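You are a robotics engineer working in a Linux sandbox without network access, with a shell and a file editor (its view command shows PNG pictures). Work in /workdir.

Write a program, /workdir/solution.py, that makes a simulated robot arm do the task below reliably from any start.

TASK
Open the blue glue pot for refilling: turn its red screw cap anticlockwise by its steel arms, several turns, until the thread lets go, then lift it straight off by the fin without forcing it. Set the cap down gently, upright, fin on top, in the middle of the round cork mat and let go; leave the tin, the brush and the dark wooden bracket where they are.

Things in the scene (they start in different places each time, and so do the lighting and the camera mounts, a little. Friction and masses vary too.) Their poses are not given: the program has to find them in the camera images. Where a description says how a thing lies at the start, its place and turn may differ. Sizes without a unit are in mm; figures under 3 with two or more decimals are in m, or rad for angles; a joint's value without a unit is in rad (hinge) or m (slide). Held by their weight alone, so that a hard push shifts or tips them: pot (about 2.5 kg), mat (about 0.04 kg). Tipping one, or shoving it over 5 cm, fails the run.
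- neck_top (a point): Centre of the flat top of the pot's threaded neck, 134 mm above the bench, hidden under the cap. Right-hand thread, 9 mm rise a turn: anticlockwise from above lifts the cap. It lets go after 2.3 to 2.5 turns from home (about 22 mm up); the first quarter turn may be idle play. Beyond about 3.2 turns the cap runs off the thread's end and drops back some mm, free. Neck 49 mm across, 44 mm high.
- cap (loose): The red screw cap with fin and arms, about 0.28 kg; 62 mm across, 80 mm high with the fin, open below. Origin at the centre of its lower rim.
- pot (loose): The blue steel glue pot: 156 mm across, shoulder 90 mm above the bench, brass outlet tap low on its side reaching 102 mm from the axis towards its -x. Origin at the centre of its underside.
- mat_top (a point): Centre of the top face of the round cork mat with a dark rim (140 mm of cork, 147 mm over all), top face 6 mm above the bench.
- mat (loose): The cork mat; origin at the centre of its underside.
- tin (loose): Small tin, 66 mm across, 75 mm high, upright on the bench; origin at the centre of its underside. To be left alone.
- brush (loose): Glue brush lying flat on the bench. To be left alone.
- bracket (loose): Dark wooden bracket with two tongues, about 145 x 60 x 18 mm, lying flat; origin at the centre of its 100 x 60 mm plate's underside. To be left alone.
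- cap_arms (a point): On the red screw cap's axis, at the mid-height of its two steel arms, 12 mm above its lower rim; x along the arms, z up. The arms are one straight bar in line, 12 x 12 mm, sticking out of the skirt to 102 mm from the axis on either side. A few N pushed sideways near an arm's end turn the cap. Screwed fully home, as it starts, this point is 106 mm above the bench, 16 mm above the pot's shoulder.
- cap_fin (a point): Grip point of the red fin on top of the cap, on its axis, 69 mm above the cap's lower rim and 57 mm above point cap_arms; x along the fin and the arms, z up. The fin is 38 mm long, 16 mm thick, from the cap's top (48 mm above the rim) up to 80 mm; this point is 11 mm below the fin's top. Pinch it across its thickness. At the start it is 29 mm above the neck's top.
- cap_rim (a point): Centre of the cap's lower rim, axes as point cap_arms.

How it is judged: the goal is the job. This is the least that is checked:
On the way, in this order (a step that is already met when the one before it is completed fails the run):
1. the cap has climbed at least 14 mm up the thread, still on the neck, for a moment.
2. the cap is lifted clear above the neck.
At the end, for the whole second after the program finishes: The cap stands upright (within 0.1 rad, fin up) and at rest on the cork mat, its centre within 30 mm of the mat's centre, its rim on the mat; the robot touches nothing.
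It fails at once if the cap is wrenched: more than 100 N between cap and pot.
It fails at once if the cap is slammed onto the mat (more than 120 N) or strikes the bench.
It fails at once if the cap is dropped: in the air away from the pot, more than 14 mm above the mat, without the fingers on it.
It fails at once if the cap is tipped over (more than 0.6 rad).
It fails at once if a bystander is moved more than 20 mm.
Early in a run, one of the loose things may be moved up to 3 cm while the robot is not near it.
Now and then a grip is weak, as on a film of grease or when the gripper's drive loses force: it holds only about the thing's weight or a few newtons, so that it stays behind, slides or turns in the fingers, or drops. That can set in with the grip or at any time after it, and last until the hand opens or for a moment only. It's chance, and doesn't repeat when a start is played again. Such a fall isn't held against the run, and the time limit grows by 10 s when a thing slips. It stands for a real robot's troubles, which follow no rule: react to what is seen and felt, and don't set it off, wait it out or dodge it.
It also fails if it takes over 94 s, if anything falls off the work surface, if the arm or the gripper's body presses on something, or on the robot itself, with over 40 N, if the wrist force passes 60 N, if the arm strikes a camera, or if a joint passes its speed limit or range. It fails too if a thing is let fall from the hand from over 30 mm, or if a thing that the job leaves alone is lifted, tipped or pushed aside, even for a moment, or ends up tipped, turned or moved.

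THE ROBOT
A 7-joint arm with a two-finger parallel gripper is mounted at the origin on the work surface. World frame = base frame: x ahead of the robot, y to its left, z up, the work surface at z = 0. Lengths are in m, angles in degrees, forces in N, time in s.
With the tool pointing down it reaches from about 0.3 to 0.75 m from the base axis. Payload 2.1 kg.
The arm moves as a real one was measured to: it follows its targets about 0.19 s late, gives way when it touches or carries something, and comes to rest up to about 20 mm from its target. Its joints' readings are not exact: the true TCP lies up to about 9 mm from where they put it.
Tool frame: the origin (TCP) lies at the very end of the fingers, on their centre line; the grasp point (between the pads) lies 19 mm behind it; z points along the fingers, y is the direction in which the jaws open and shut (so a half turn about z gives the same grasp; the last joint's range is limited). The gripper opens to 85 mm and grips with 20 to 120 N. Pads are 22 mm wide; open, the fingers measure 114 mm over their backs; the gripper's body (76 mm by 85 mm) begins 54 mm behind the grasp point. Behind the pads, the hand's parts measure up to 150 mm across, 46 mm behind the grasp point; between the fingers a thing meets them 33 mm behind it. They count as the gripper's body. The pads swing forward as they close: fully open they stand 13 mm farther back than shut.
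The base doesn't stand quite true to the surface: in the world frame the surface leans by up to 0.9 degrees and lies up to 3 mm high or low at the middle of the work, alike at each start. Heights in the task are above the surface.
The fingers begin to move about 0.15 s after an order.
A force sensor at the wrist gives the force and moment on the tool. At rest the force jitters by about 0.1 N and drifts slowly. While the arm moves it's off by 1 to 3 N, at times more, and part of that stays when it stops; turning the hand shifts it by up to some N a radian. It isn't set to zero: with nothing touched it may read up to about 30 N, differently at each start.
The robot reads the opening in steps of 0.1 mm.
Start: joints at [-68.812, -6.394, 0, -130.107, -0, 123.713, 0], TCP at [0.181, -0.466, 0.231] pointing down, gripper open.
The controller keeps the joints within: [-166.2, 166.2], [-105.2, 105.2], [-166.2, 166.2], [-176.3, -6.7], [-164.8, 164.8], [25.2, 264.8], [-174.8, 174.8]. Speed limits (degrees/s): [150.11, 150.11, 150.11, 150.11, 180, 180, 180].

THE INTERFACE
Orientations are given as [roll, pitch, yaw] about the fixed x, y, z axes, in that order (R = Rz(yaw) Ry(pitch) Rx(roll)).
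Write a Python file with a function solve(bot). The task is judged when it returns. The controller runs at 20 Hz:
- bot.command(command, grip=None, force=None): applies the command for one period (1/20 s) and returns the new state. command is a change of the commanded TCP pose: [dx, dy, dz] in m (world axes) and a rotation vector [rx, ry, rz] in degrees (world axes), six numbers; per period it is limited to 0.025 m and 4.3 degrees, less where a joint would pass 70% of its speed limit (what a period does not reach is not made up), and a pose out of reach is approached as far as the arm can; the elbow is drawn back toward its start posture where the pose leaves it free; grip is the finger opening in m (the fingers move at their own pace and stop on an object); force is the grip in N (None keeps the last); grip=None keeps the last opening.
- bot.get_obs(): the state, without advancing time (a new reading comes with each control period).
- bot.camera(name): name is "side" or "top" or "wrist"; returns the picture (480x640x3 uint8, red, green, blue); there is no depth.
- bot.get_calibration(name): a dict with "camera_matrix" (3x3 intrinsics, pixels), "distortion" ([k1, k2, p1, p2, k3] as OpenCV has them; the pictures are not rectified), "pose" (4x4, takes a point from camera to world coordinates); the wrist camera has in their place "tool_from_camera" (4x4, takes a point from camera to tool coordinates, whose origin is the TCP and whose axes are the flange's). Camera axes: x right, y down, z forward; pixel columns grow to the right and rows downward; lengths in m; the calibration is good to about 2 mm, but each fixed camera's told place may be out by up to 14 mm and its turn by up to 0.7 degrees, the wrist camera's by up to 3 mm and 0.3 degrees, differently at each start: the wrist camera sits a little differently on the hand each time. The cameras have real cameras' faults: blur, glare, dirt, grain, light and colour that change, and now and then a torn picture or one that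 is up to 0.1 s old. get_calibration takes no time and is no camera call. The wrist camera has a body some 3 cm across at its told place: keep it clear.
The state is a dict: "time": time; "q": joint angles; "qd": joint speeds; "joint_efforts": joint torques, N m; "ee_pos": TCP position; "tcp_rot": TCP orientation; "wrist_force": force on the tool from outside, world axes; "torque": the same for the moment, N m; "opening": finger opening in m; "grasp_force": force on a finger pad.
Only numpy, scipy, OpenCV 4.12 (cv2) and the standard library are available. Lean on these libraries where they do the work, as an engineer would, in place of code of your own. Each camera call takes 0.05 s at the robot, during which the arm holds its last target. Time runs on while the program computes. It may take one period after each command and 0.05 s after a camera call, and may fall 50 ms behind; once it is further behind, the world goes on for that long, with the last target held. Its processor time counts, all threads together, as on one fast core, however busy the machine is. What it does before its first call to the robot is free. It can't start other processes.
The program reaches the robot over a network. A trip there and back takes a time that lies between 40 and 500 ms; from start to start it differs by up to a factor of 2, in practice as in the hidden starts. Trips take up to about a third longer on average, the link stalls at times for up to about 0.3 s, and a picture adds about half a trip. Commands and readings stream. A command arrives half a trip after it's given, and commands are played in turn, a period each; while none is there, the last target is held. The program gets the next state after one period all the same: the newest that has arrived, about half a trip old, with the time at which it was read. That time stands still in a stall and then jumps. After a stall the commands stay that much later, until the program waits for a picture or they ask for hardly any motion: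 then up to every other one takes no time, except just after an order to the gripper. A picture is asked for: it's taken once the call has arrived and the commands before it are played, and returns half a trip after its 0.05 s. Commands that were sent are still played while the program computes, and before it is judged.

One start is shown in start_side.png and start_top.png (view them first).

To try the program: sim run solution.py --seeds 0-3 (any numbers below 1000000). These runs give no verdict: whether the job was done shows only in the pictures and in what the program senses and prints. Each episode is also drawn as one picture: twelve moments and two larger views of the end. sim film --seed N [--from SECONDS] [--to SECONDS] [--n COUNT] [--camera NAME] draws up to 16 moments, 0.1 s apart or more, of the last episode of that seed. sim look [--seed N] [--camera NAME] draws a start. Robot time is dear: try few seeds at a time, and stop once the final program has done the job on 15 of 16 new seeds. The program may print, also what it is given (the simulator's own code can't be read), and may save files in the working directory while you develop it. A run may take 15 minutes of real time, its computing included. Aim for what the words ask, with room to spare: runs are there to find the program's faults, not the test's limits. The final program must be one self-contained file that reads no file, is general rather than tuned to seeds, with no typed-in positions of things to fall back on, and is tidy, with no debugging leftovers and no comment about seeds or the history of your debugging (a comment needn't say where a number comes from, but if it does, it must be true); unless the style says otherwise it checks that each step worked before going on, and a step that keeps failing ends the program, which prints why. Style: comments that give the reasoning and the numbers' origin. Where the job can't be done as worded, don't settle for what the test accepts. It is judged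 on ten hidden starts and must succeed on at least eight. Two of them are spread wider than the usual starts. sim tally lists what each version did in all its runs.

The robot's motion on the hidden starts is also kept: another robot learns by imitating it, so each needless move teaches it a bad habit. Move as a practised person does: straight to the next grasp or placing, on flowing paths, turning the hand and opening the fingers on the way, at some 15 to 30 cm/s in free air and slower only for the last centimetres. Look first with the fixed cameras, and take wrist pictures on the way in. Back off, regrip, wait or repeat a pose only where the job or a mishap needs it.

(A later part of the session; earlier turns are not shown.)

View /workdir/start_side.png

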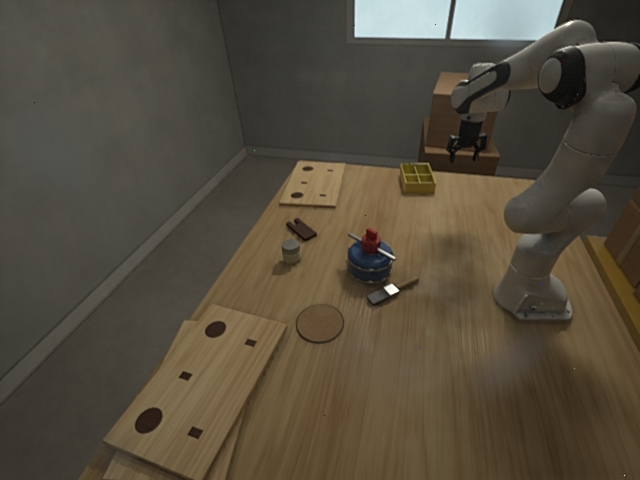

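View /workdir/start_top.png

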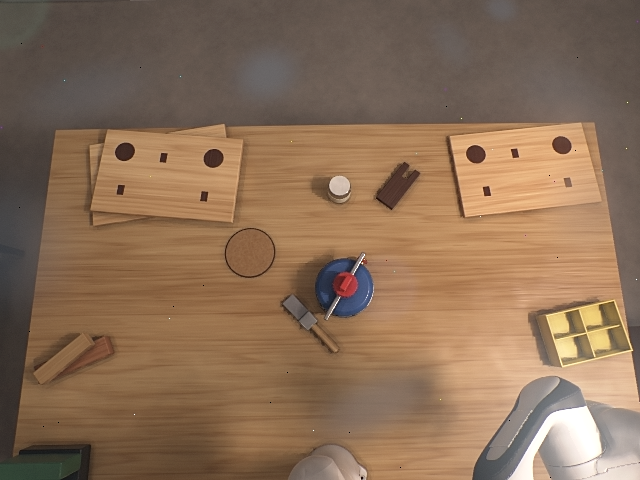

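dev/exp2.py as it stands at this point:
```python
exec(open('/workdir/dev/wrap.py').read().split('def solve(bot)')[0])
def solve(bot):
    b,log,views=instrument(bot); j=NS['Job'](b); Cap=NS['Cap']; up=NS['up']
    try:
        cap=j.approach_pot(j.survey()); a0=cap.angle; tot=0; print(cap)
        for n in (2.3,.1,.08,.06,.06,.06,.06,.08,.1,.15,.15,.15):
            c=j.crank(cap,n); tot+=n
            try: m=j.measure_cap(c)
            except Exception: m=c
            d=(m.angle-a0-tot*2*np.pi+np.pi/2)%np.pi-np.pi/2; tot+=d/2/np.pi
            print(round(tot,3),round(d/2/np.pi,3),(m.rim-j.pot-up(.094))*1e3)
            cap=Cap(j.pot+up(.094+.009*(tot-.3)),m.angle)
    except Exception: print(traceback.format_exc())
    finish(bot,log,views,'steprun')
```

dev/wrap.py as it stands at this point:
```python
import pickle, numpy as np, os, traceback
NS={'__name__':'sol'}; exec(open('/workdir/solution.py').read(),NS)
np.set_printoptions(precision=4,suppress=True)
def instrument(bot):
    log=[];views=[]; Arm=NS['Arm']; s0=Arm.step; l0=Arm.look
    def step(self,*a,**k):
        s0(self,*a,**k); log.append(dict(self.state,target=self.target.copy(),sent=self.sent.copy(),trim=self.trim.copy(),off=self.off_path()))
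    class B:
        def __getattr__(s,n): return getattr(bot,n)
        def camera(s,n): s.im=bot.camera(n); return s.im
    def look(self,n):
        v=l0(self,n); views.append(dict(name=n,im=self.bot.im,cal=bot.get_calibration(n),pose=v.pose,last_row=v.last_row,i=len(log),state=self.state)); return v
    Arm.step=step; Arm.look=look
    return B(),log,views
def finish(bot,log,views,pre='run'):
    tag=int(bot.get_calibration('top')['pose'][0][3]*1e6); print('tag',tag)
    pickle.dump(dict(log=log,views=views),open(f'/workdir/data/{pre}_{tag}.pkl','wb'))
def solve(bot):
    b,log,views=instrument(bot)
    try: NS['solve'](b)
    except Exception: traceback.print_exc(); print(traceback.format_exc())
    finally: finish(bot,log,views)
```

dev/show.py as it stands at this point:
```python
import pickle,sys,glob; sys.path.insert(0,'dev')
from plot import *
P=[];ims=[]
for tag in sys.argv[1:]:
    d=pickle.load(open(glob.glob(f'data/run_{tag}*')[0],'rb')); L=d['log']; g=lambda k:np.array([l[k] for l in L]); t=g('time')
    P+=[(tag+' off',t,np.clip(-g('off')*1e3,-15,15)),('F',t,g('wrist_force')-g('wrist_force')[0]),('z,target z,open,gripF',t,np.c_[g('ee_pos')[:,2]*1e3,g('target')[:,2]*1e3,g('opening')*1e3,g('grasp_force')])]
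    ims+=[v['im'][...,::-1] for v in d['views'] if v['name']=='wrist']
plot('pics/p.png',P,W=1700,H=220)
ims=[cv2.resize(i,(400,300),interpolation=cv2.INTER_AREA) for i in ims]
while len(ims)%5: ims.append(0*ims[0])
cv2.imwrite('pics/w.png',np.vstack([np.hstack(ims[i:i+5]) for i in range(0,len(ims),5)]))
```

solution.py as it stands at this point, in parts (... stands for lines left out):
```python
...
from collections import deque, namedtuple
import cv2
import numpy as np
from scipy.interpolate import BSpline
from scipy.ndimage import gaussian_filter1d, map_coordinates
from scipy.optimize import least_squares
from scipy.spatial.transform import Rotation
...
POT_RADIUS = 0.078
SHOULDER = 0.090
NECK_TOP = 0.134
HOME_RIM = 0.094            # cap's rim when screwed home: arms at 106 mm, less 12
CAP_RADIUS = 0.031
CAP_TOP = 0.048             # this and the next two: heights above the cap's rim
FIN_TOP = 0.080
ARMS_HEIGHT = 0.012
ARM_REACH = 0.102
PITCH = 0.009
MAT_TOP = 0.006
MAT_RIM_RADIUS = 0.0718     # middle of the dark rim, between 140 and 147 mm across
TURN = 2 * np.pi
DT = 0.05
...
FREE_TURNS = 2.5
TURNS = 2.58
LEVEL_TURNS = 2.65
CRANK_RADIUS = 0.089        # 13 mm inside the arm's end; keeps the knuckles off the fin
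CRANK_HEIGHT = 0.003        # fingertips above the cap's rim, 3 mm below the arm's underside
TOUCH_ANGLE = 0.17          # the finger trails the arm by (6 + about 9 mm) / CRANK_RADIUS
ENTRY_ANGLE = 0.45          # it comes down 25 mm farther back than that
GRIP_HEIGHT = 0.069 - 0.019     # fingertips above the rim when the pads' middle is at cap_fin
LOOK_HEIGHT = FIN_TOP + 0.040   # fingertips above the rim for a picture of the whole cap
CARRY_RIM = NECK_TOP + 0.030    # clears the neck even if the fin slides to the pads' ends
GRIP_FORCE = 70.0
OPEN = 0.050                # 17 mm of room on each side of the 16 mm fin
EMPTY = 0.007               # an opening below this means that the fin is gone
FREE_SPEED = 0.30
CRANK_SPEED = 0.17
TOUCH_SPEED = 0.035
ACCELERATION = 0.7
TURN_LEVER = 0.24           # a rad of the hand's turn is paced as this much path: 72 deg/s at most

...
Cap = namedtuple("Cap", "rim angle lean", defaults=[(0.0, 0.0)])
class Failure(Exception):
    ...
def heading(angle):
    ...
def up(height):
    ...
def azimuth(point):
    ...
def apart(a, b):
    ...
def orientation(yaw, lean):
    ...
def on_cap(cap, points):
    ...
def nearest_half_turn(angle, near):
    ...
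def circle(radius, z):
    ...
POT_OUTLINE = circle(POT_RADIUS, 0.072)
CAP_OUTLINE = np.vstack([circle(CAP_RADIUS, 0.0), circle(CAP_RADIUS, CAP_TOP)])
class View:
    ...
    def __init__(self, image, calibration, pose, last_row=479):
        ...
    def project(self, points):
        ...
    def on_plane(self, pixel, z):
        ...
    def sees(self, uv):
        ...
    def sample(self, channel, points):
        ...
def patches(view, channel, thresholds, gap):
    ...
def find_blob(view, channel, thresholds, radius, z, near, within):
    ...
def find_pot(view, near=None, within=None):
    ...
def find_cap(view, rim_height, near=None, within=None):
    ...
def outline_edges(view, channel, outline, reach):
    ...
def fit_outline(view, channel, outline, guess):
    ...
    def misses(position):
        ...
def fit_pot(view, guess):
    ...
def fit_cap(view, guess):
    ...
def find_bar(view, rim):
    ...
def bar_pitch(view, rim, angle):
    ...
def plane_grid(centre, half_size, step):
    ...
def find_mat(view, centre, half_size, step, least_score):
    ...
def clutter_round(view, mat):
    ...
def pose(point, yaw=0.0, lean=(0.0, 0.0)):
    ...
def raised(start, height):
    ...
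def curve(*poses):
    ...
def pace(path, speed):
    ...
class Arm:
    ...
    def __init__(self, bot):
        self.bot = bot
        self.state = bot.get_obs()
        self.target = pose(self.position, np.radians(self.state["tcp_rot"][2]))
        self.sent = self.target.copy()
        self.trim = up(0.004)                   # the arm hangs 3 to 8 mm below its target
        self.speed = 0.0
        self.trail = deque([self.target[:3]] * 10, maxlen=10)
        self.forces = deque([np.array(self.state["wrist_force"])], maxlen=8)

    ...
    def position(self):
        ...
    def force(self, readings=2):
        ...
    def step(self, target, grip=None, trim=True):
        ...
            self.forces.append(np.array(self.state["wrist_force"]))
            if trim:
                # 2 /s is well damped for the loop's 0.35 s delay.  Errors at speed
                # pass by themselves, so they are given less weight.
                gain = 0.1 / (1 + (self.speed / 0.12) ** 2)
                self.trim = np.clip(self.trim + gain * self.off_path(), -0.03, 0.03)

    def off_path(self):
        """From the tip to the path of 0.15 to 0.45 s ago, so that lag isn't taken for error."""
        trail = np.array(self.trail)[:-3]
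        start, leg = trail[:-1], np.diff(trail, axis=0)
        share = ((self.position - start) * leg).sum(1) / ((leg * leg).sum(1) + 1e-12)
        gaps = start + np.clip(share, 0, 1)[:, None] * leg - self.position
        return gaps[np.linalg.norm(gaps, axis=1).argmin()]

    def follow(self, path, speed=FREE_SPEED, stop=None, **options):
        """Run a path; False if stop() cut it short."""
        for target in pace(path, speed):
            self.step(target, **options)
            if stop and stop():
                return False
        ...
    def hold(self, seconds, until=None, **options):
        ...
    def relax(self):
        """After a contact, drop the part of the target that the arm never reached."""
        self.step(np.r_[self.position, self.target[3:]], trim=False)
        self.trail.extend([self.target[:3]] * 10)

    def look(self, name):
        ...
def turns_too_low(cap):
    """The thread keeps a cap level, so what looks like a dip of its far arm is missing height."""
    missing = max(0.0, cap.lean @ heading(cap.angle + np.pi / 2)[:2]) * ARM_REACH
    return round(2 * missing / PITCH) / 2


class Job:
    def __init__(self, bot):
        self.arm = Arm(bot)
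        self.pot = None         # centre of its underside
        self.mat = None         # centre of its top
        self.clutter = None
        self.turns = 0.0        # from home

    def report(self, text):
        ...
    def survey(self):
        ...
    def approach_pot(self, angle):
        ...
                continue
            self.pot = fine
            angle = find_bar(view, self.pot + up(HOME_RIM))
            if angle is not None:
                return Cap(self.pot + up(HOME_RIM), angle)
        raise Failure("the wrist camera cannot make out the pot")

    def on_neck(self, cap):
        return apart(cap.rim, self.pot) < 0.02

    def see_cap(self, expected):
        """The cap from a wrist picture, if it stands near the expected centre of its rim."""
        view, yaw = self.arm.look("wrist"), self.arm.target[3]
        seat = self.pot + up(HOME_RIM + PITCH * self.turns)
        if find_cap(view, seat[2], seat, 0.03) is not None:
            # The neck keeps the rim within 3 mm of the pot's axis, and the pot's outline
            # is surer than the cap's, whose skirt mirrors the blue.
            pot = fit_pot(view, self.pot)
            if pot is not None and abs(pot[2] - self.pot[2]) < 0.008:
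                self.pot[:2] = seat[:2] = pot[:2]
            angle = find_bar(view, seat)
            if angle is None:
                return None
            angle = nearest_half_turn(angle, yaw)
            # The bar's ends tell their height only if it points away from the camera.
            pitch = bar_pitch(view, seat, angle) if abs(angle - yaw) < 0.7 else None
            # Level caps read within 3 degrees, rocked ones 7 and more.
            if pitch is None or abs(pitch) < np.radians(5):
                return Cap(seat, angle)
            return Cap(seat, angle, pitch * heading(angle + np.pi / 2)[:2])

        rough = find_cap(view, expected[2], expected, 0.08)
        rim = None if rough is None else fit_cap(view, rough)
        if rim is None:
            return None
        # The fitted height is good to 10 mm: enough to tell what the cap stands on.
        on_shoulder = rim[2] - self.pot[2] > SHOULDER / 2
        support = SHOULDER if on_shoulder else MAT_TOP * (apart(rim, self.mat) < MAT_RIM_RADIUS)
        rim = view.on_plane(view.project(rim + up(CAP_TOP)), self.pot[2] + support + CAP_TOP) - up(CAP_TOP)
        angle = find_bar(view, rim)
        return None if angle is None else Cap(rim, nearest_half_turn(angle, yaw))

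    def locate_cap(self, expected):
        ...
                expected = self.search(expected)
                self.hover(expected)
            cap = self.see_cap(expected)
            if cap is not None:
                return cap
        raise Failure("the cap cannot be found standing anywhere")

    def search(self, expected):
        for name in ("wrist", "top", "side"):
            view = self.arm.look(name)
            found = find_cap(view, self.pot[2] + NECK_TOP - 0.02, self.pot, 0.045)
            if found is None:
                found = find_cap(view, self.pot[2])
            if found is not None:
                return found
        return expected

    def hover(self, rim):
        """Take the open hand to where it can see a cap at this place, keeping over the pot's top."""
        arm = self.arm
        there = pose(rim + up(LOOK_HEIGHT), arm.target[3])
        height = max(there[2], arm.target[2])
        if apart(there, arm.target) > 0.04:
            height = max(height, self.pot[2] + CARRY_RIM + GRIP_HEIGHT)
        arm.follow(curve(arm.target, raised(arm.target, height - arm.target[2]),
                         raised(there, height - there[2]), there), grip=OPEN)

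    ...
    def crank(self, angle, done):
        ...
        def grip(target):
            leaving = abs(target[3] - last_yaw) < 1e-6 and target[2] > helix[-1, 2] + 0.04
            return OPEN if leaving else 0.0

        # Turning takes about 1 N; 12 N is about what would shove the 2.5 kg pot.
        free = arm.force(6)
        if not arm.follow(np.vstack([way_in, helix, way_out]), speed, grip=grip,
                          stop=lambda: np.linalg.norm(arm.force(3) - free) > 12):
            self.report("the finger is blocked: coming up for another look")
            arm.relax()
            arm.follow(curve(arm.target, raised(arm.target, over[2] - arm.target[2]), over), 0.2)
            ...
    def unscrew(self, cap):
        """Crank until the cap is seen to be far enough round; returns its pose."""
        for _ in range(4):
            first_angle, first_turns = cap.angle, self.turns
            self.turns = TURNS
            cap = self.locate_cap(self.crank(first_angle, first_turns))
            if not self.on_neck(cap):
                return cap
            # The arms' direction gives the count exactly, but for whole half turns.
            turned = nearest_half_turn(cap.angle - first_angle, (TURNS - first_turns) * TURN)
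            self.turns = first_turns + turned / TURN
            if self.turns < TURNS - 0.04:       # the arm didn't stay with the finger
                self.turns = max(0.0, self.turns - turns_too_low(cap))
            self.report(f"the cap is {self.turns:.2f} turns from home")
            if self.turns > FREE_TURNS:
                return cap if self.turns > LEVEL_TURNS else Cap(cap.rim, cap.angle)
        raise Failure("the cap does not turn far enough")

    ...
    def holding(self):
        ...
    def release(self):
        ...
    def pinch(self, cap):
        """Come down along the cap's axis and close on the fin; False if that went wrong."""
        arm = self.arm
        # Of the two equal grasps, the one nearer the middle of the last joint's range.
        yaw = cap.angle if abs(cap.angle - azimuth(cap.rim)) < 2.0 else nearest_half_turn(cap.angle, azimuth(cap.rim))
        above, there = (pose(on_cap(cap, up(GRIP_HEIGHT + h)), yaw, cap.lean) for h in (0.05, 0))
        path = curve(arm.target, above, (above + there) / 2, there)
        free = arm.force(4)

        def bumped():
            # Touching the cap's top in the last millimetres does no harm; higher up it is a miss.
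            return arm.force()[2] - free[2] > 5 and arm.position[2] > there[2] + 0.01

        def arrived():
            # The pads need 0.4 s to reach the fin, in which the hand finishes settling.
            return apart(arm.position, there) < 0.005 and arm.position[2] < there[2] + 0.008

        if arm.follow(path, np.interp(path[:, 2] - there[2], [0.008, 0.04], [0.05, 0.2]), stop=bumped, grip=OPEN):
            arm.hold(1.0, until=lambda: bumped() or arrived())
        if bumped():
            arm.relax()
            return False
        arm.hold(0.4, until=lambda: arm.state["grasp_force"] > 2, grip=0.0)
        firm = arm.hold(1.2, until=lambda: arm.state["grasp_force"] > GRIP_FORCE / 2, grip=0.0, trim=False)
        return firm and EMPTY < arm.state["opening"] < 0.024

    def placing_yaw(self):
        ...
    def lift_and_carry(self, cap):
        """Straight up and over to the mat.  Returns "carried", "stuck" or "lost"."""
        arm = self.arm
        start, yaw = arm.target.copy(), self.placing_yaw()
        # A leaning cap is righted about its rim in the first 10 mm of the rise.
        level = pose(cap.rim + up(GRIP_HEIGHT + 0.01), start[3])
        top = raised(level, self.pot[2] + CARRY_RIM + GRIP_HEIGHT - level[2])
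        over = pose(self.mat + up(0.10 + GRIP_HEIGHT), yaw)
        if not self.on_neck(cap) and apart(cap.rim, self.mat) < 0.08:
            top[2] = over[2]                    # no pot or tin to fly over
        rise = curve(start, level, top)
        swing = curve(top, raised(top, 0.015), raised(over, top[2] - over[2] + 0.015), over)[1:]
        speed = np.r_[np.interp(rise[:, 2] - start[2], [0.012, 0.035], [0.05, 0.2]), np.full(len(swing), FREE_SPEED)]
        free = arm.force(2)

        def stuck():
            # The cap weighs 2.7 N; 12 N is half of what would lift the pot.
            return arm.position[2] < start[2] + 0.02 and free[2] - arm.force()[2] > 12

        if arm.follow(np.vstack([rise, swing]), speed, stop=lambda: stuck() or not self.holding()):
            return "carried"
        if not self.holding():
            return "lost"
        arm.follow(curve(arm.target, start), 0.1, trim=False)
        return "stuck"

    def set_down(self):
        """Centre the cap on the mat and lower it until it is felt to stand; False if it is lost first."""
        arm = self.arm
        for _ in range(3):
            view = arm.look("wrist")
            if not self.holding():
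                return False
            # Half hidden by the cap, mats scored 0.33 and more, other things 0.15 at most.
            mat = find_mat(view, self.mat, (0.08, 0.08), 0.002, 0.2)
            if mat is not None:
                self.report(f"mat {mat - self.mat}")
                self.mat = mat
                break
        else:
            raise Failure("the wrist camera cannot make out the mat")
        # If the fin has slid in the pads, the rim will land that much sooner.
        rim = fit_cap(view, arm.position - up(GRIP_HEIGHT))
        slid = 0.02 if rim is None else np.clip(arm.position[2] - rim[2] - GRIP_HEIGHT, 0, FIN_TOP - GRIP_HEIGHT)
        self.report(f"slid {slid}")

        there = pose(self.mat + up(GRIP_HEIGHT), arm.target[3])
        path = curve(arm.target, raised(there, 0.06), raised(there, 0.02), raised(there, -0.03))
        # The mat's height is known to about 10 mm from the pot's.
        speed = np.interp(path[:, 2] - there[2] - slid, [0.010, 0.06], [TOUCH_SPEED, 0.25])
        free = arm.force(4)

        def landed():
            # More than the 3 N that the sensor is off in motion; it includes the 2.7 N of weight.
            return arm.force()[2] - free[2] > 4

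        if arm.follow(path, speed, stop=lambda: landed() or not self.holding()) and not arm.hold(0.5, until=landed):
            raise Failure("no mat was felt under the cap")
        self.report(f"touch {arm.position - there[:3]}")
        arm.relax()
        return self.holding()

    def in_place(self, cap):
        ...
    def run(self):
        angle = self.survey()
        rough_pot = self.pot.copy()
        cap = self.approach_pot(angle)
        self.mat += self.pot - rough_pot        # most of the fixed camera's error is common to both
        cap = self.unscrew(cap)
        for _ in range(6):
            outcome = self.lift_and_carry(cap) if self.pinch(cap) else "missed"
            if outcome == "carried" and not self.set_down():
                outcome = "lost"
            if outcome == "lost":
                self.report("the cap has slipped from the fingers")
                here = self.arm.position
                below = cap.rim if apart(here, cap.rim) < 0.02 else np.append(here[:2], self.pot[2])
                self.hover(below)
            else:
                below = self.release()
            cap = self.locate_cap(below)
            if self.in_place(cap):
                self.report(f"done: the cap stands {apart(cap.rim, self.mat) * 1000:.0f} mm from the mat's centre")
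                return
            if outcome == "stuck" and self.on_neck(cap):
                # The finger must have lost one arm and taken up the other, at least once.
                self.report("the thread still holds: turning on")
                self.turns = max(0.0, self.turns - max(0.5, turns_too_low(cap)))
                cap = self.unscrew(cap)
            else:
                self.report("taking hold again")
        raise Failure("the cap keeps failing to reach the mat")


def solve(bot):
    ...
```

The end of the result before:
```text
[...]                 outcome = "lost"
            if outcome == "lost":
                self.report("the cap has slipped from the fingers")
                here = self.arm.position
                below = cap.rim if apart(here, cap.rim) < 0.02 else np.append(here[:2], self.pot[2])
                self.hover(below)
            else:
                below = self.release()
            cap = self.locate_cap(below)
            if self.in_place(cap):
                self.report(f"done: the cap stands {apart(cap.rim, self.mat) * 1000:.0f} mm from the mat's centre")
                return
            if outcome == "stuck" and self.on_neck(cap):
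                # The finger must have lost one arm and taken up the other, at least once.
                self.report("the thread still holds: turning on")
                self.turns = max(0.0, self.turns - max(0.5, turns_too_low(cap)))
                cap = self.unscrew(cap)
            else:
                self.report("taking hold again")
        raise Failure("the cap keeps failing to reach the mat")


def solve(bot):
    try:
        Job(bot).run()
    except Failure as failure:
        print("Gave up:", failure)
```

```bash
cd /workdir; python3 - <<'E'
exec(open('dev/ed.py').read())
rep("        self.turns = 0.0        # from home\n","        self.turns = 0.0        # from home\n        self.unloaded = None    # the force sensor's reading just before a grasp\n")
rep('''        free = arm.force(4)

        def bumped''','''        self.unloaded = arm.force(4)

        def bumped''')
rep("return arm.force()[2] - free[2] > 5 and","return arm.force()[2] - self.unloaded[2] > 5 and")
rep('''        free = arm.force(2)

        def stuck''','''
        def stuck''')
rep('''            # The cap weighs 2.7 N; 12 N is half of what would lift the pot.
            return arm.position[2] < start[2] + 0.02 and free[2] - arm.force()[2] > 12''','''            # A free cap takes up to 5 N with the sensor's error; 25 N would lift the pot.
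            return arm.position[2] < start[2] + 0.02 and self.unloaded[2] - arm.force()[2] > 9''')
between("        def landed():","        arm.relax()\n        return self.holding()",'''        def height():
            return arm.position[2] - there[2]

        def landed():
            # 4 N, with the cap's 2.7 N of weight in it, is above the sensor's error at a crawl.
            # Higher up the arm is fast and the error larger, and a false alarm would drop the cap.
            return arm.force()[2] - free[2] > (4 if height() < slid + 0.013 else 8)

        if arm.follow(path, speed, stop=lambda: landed() or not self.holding()) and not arm.hold(0.5, until=landed):
            raise Failure("no mat was felt under the cap")
        self.report(f"touch {arm.position - there[:3]}")
        if self.holding() and height() > slid + 0.03:
            raise Failure("something above the mat is in the cap's way")
''')
between('''                here = self.arm.position
                below''','''            else:
                below = self.release()''','''                # Opening the fingers to see past them gives a fallen cap time to come to rest.
                self.arm.hold(0.6, grip=OPEN)
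                below = self.search(self.pot + up(NECK_TOP - 0.02))
                self.hover(below)
''')
save()
E
cat > dev/mkfault.sh <<'E'
for m in behind carry late short over; do
cat > dev/f_$m.py <<X
exec(open('/workdir/dev/fault.py').read()); MODE='$m'
X
done
E
sh dev/mkfault.sh
cat > dev/fault.py <<'E'
exec(open('/workdir/dev/wrap.py').read().split('def solve(bot)')[0])
def solve(bot):
    b,log,views=instrument(bot); S=dict(z0=None,n=0,done=False,p0=None,g=0.0)
    def command(c,grip=None,force=None):
        o=bot.get_obs()
        if grip is not None: S['g']=grip
        if S['z0'] is None and o['grasp_force']>40 and o['opening']>.01: S['z0']=o['ee_pos'][2]; S['p0']=o['ee_pos'][:2].copy()
        if S['z0'] is not None and not S['done']:
            d=np.linalg.norm(o['ee_pos'][:2]-S['p0'])
            if S['n'] or (MODE=='behind') or (MODE=='carry' and d>.12) or (MODE=='late' and d>.1 and o['ee_pos'][2]<.11):
                S['n']+=1
                if (MODE=='behind' and o['ee_pos'][2]<S['z0']+.025) or (MODE!='behind' and S['n']<6): return bot.command(c,grip=.02,force=force)
                S['done']=True
        return bot.command(c,grip=S['g'] if S['done'] else grip,force=force)
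    b.command=command
    J=NS['Job']; c0=J.crank; first=[True]
    def crank(self,a,done):
        if first[0]:
            first[0]=False; T=NS['TURNS']; NS['TURNS']=T+{'short':-1.0,'over':.13}.get(MODE,0); r=c0(self,a,done); NS['TURNS']=T
            return r
        return c0(self,a,done)
    J.crank=crank
    try: NS['solve'](b)
    except Exception: print(traceback.format_exc())
    finally: finish(bot,log,views,'f'+MODE)
E
for x in "behind 12" "carry 13" "short 14" "over 15"; do set -- $x; echo == $1; sim run dev/f_$1.py --seeds $2 | grep -v printed: | sed 's/(forces smoothed.*limit)//'; done
```

```text
== behind
seed 12: ran (36.39 s, 0.07 s of it while the program computed)
  peaks : {'wrist_N': 34.41, 'joint_speed': 0.33}
     16.6 s  the cap is 2.58 turns from home
     19.1 s  the cap has slipped from the fingers
     22.0 s  taking hold again
     26.3 s  taking hold again
     28.3 s  taking hold again
     30.9 s  taking hold again
     33.1 s  taking hold again
     35.1 s  taking hold again
    Gave up: the cap keeps failing to reach the mat
    tag 338068
seed 12 drawn, picture: /workdir/pics/film_38_12.png
1 run
== carry
seed 13: ran (28.28 s, 0.19 s of it while the program computed)
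  peaks : {'wrist_N': 5.15, 'joint_speed': 0.29}
     16.9 s  the cap is 2.57 turns from home
     21.9 s  the cap has slipped from the fingers
    Gave up: the cap cannot be found standing anywhere
    tag 356585
seed 13 drawn, picture: /workdir/pics/film_39_13.png
1 run
== short
seed 14: ran (37.92 s, 0.05 s of it while the program computed)
  peaks : {'wrist_N': 23.93, 'joint_speed': 0.29}
     14.6 s  the cap is 2.58 turns from home
     19.9 s  the thread still holds: turning on
     29.0 s  the cap is 2.59 turns from home
     33.5 s  mat [ 0.0102 -0.0058  0.    ]
     33.5 s  slid 0.005715616931589229
     34.9 s  touch [0.0023 0.0001 0.0185]
     36.6 s  done: the cap stands 3 mm from the mat's centre
    tag 352562
seed 14 drawn, picture: /workdir/pics/film_40_14.png
1 run
== over
seed 15: ran (25.96 s)
  peaks : {'wrist_N': 8.35, 'joint_speed': 0.27}
     17.0 s  the cap is 2.67 turns from home
     21.5 s  mat [0.0162 0.0222 0.    ]
     21.5 s  slid 0.02
     23.2 s  touch [-0.0002  0.0006  0.0094]
     24.6 s  done: the cap stands 5 mm from the mat's centre
    tag 334252
seed 15 drawn, picture: /workdir/pics/film_41_15.png
1 run
```

```bash
cd /workdir; sed -i "s#data/run_{tag}\*#data/{tag if \"_\" in tag else \"run_\"+tag}*#" dev/show.py; python3 dev/show.py fbehind_338068 fcarry_356585 fshort_352562 fover_334252
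```

View /workdir/pics/w.png

View /workdir/pics/p.png

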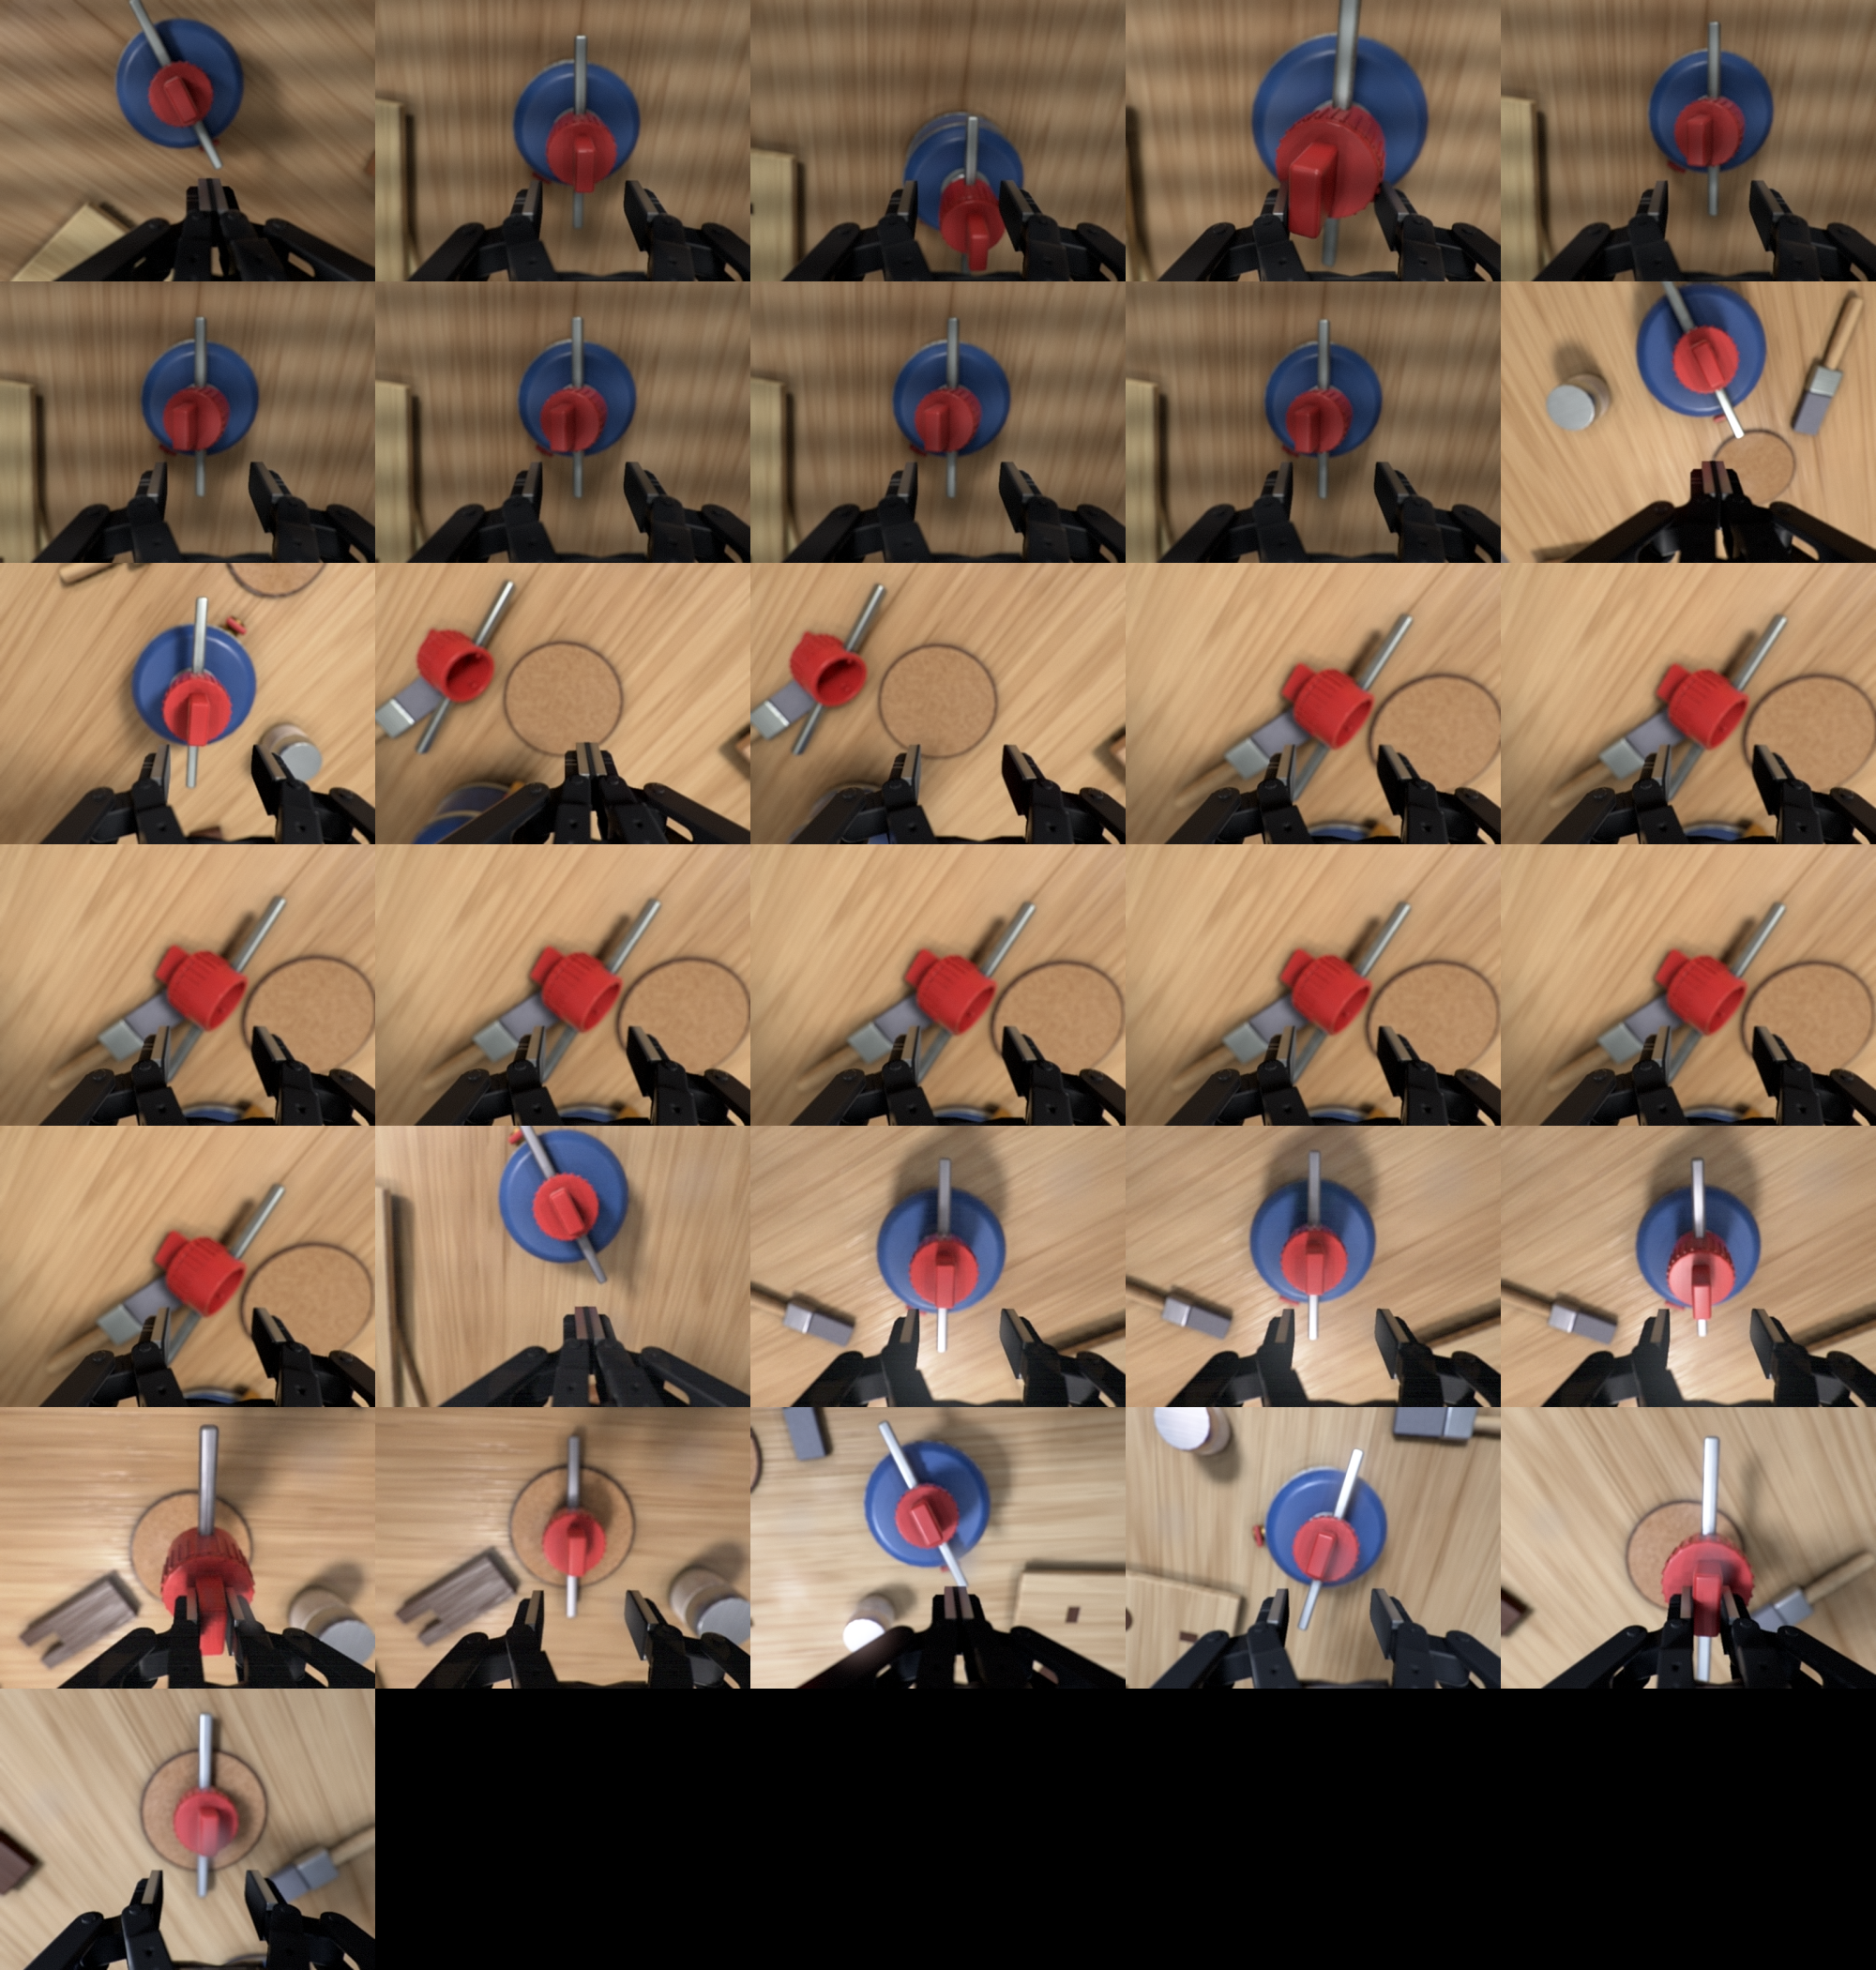

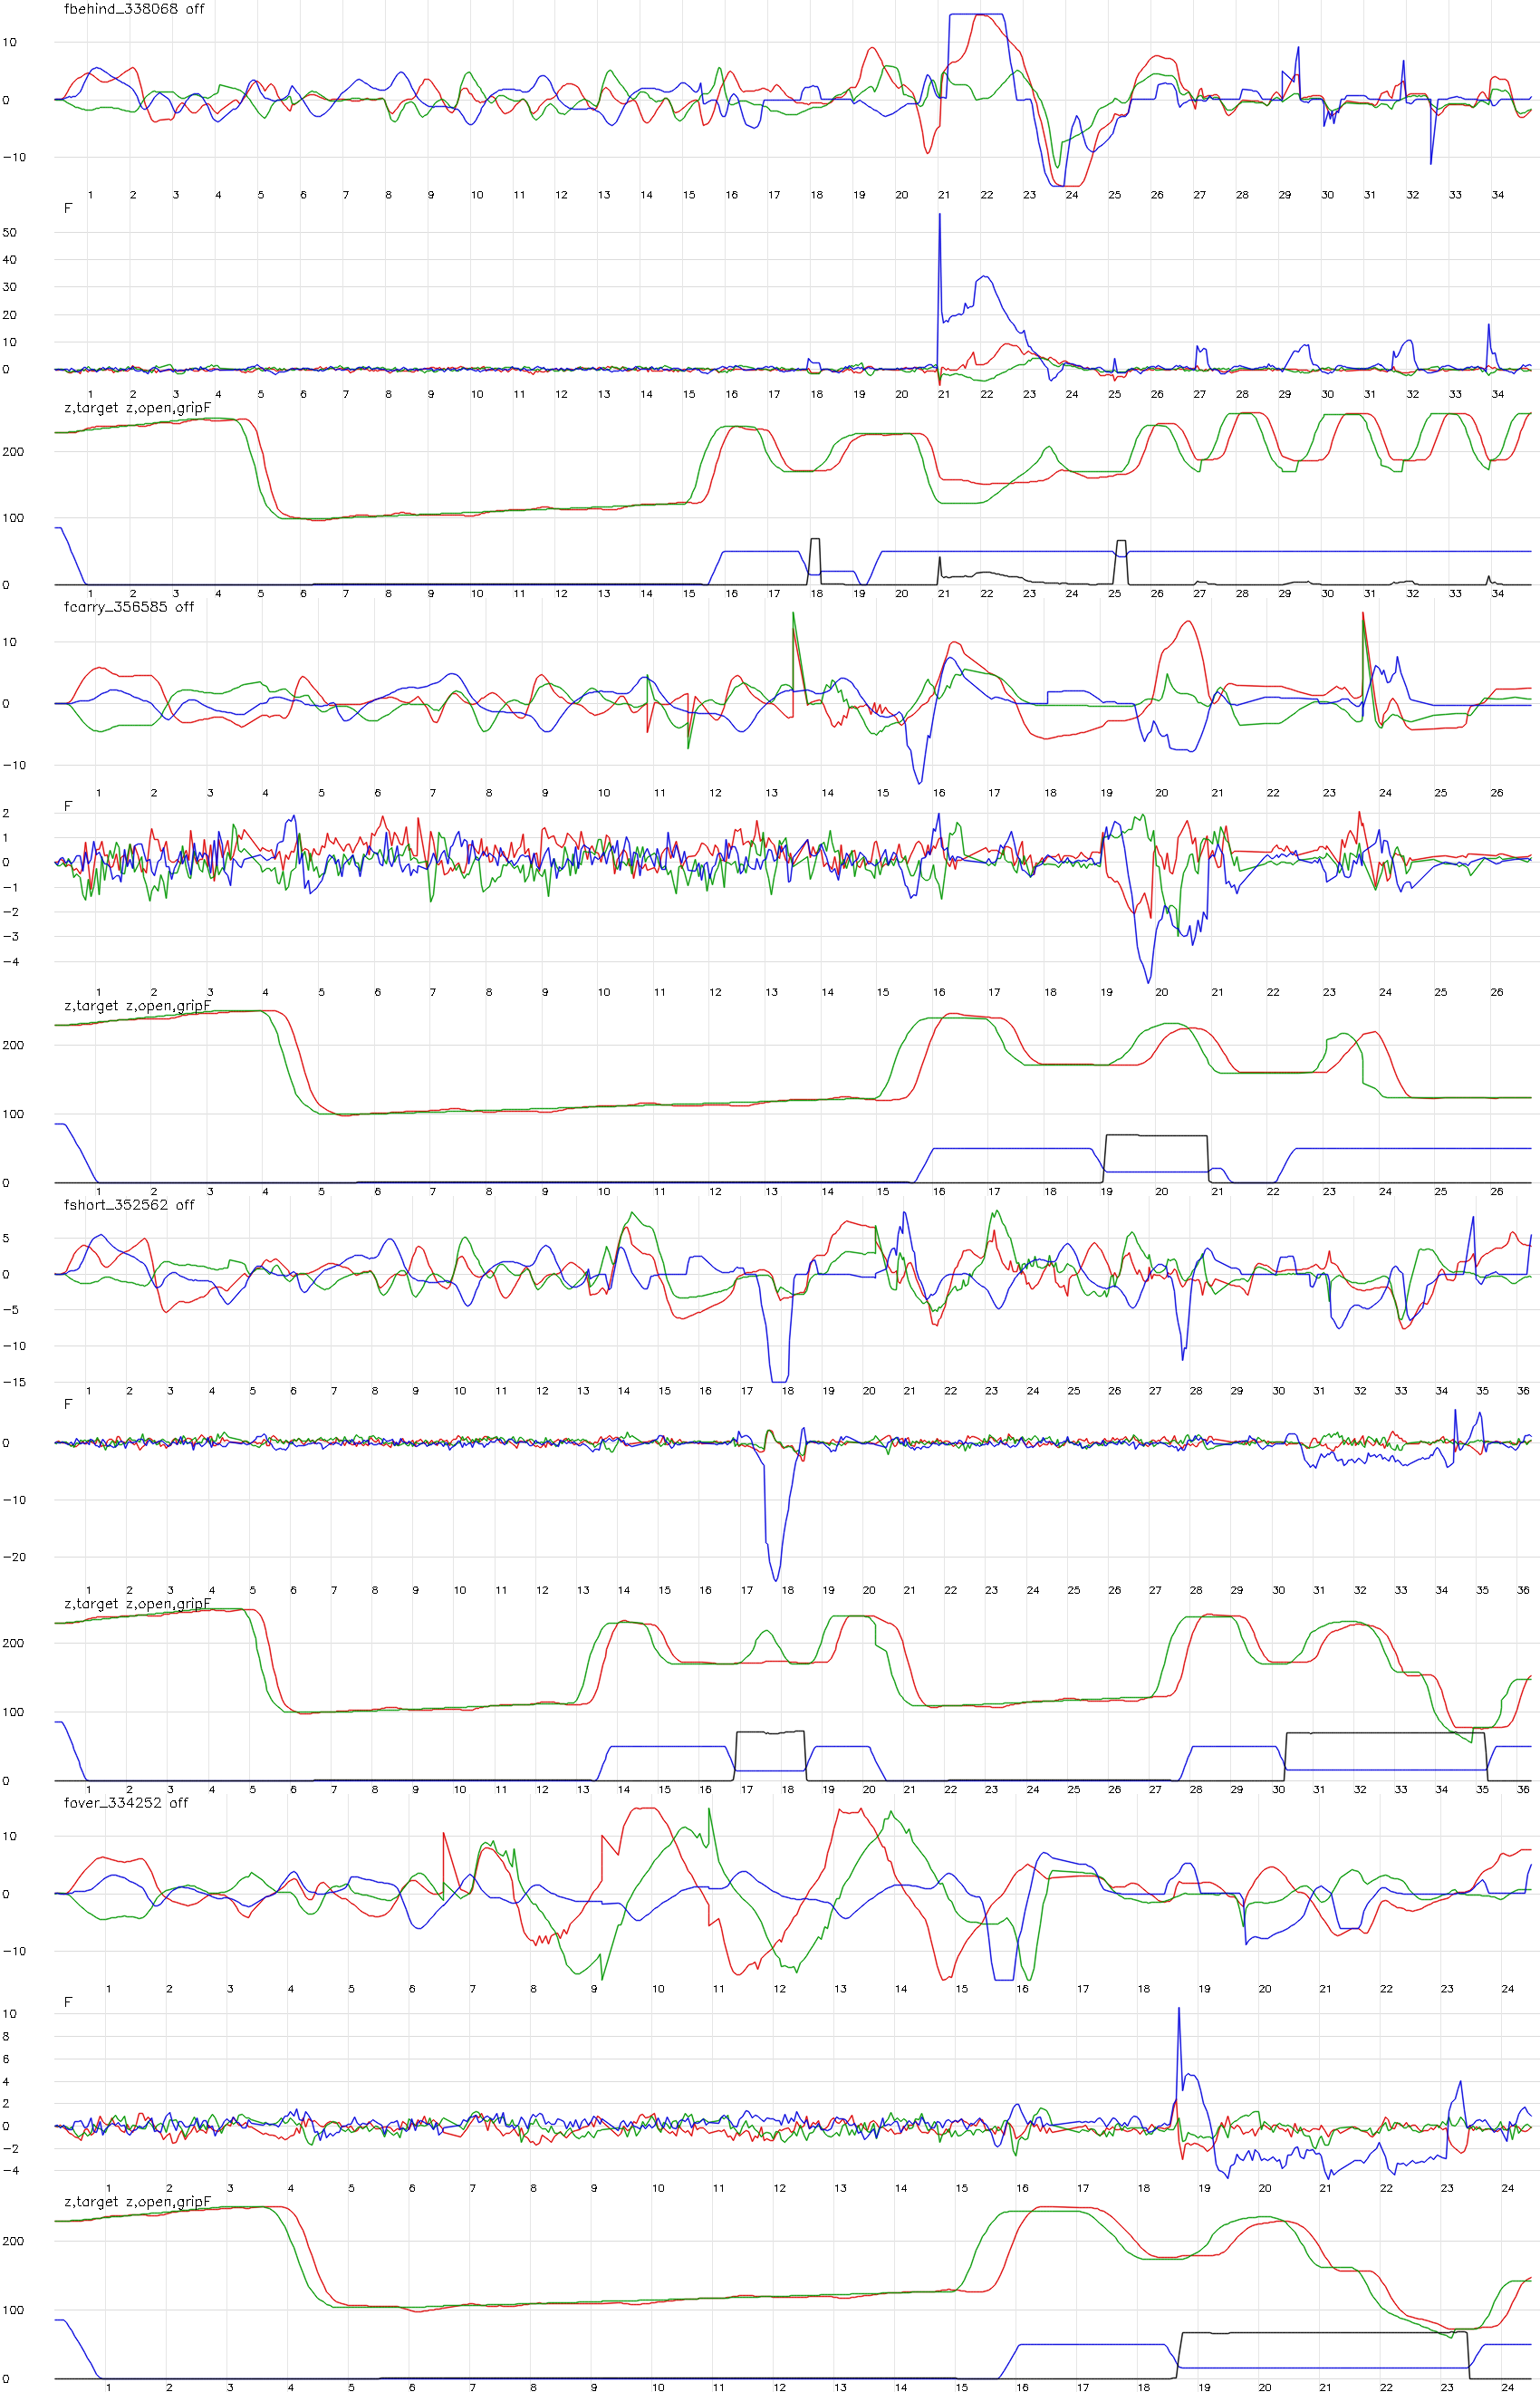

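```bash
cd /workdir; python3 - <<'E'
exec(open('dev/ed.py').read())
rep("self.trail = deque([self.target[:3]] * 10, maxlen=10)","self.trail = deque([self.target[:3]] * 24, maxlen=24)")
between("    def off_path","        start, leg",'''    def off_path(self):
        """From the tip to the nearest point of its recent path, so that lag isn't taken for error.

        The lag is 0.3 s as a rule, but each stall of the link adds to it while the arm moves.
        """
        trail = np.array(self.trail)
        resting = np.allclose(trail[-9], trail[-1])
        trail = trail[-2:] if resting else trail[:-3]
''')
rep("self.trail.extend([self.target[:3]] * 10)","self.trail.extend([self.target[:3]] * self.trail.maxlen)")
rep('''EMPTY = 0.007 ''','''WIDE = 0.085                # after a mishap, when the fin may lean 20 mm to one side
EMPTY = 0.007 ''')
rep("        self.unloaded = None ","        self.opening = OPEN\n        self.unloaded = None ")
rep('''        there = pose(rim + up(LOOK_HEIGHT), arm.target[3])
        height = max(there[2], arm.target[2])
        if apart(there, arm.target) > 0.04:
            height = max(height, self.pot[2] + CARRY_RIM + GRIP_HEIGHT)
        arm.follow(curve(arm.target, raised(arm.target, height - arm.target[2]),
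                         raised(there, height - there[2]), there), grip=OPEN)''','''        safe = self.seat()[2] + LOOK_HEIGHT
        there = pose(rim + up(LOOK_HEIGHT), arm.target[3])
        # Seen aslant, a cap on the pot can pass for one on the bench beside it.
        if apart(rim, self.pot) < 0.17:
            there[2] = safe
        height = safe if apart(there, arm.target) > 0.04 else max(there[2], arm.target[2])
        arm.follow(curve(arm.target, raised(arm.target, height - arm.target[2]),
                         raised(there, height - there[2]), there), grip=self.opening)''')
rep('''    def on_neck(self, cap):''','''    def seat(self):
        """Centre of the cap's rim while it is on the neck."""
        return self.pot + up(HOME_RIM + PITCH * self.turns)

    def on_neck(self, cap):''')
rep("        seat = self.pot + up(HOME_RIM + PITCH * self.turns)\n        if find","        seat = self.seat()\n        if find")
rep("find_cap(view, self.pot[2] + NECK_TOP - 0.02, self.pot, 0.045)","find_cap(view, self.seat()[2], self.pot, 0.045)")
rep('''    def search(self, expected):
''','''    def search(self, expected):
        """Rough place of the cap, on the pot or on the bench, from the first camera that shows it."""
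''')
rep('''                return cap if self.turns > LEVEL_TURNS else Cap(cap.rim, cap.angle)''','''                # After one stroke from home the count is surer than the lean that is seen.
                if first_turns == 0 and self.turns < LEVEL_TURNS:
                    return Cap(cap.rim, cap.angle)
                self.opening = WIDE
                return cap''')
rep("stop=bumped, grip=OPEN):\n            arm.hold(1.0,","stop=bumped,\n                      grip=self.opening):\n            arm.hold(0.6,")
rep("apart(arm.position, there) < 0.005","apart(arm.position, there) < 0.006")
rep("arm.hold(1.2, until=lambda: arm.state[\"grasp_force\"] > GRIP","arm.hold(1.5, until=lambda: arm.state[\"grasp_force\"] > GRIP")
rep('''        speed = np.r_[np.interp(rise[:, 2] - start[2], [0.012, 0.035], [0.05, 0.2]),''','''        # Slow until the skirt is off the neck, so that the guard can act before the pull builds up.
        speed = np.r_[np.interp(rise[:, 2] - start[2], [0.027, 0.045], [0.05, 0.2]),''')
rep('''        arm.follow(curve(arm.target, start), 0.1, trim=False)
''','''        arm.relax()
''')
between('''                self.arm.hold(0.6, grip=OPEN)''','''            else:
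                below = self.release()''','''                self.opening = WIDE
                below = self.seat()
                if apart(self.arm.position, self.pot) > 0.06:
                    self.arm.hold(0.6, grip=WIDE)
                    below = self.search(below)
                self.hover(below)
''')
rep('''                # Opening the fingers to see past them gives a fallen cap time to come to rest.
                self.opening = WIDE
                below = self.seat()
                if apart(self.arm.position, self.pot) > 0.06:
''','''                self.opening = WIDE
                below = self.seat()
                if apart(self.arm.position, self.pot) > 0.06:
                    # Opening the fingers to see past them gives the fallen cap time to come to rest.
''')
rep('''                self.report("taking hold again")
''','''                self.report("taking hold again")
                self.opening = WIDE
''')
rep("return round(2 * missing / PITCH) / 2","return int(2 * missing / PITCH) / 2       # rounded down: overshooting would rock the cap")
save()
E
for x in "behind 12" "behind 16" "late 13" "carry 17" "short 14"; do set -- $x; echo == $1; sim run dev/f_$1.py --seeds $2 | grep -v -e printed: -e drawn | sed 's/(forces smoothed.*limit)//'; done
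```

```text
== behind
seed 12: ran (29.97 s, 0.05 s of it while the program computed)
  peaks : {'wrist_N': 7.22, 'joint_speed': 0.25}
     16.6 s  the cap is 2.58 turns from home
     19.3 s  the cap has slipped from the fingers
     20.4 s  taking hold again
     25.6 s  mat [-0.0178  0.0082  0.    ]
     25.6 s  slid 0.011929254335088721
     27.2 s  touch [ 0.0004 -0.0002  0.0068]
     28.6 s  done: the cap stands 2 mm from the mat's centre
    tag 338068
1 run
== behind
seed 16: ran (27.78 s, 0.07 s of it while the program computed)
  peaks : {'wrist_N': 9.46, 'joint_speed': 0.27}
     15.0 s  the cap is 2.60 turns from home
     17.7 s  the cap has slipped from the fingers
     18.7 s  taking hold again
     23.5 s  mat [ 0.0002 -0.0098  0.    ]
     23.5 s  slid 0.004018830832621861
     25.0 s  touch [0.0004 0.0002 0.0024]
     26.5 s  done: the cap stands 0 mm from the mat's centre
    tag 327553
1 run
== late
seed 13: ran (26.39 s)
  peaks : {'wrist_N': 12.82, 'joint_speed': 0.22}
     16.8 s  the cap is 2.57 turns from home
     21.1 s  mat [-0.0018 -0.0218  0.    ]
     21.1 s  slid 0.0026381008016966995
     22.8 s  touch [0.0002 0.0004 0.0071]
     25.1 s  done: the cap stands 3 mm from the mat's centre
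    tag 356585
1 run
== carry
seed 17: ran (27.02 s, 0.08 s of it while the program computed)
  peaks : {'wrist_N': 4.94, 'joint_speed': 0.24}
     17.5 s  the cap is 2.57 turns from home
     21.3 s  the cap has slipped from the fingers
    Gave up: the cap cannot be found standing anywhere
    tag 356132
1 run
== short
seed 14: ran (36.16 s)
  peaks : {'wrist_N': 21.29, 'joint_speed': 0.29}
     14.4 s  the cap is 2.58 turns from home
     19.0 s  the thread still holds: turning on
     26.4 s  the cap is 2.58 turns from home
     31.9 s  mat [ 0.0102 -0.0058  0.    ]
     31.9 s  slid 0.0023201276645033048
     33.2 s  touch [0.001  0.0011 0.0062]
     34.8 s  done: the cap stands 1 mm from the mat's centre
    tag 352562
1 run
```

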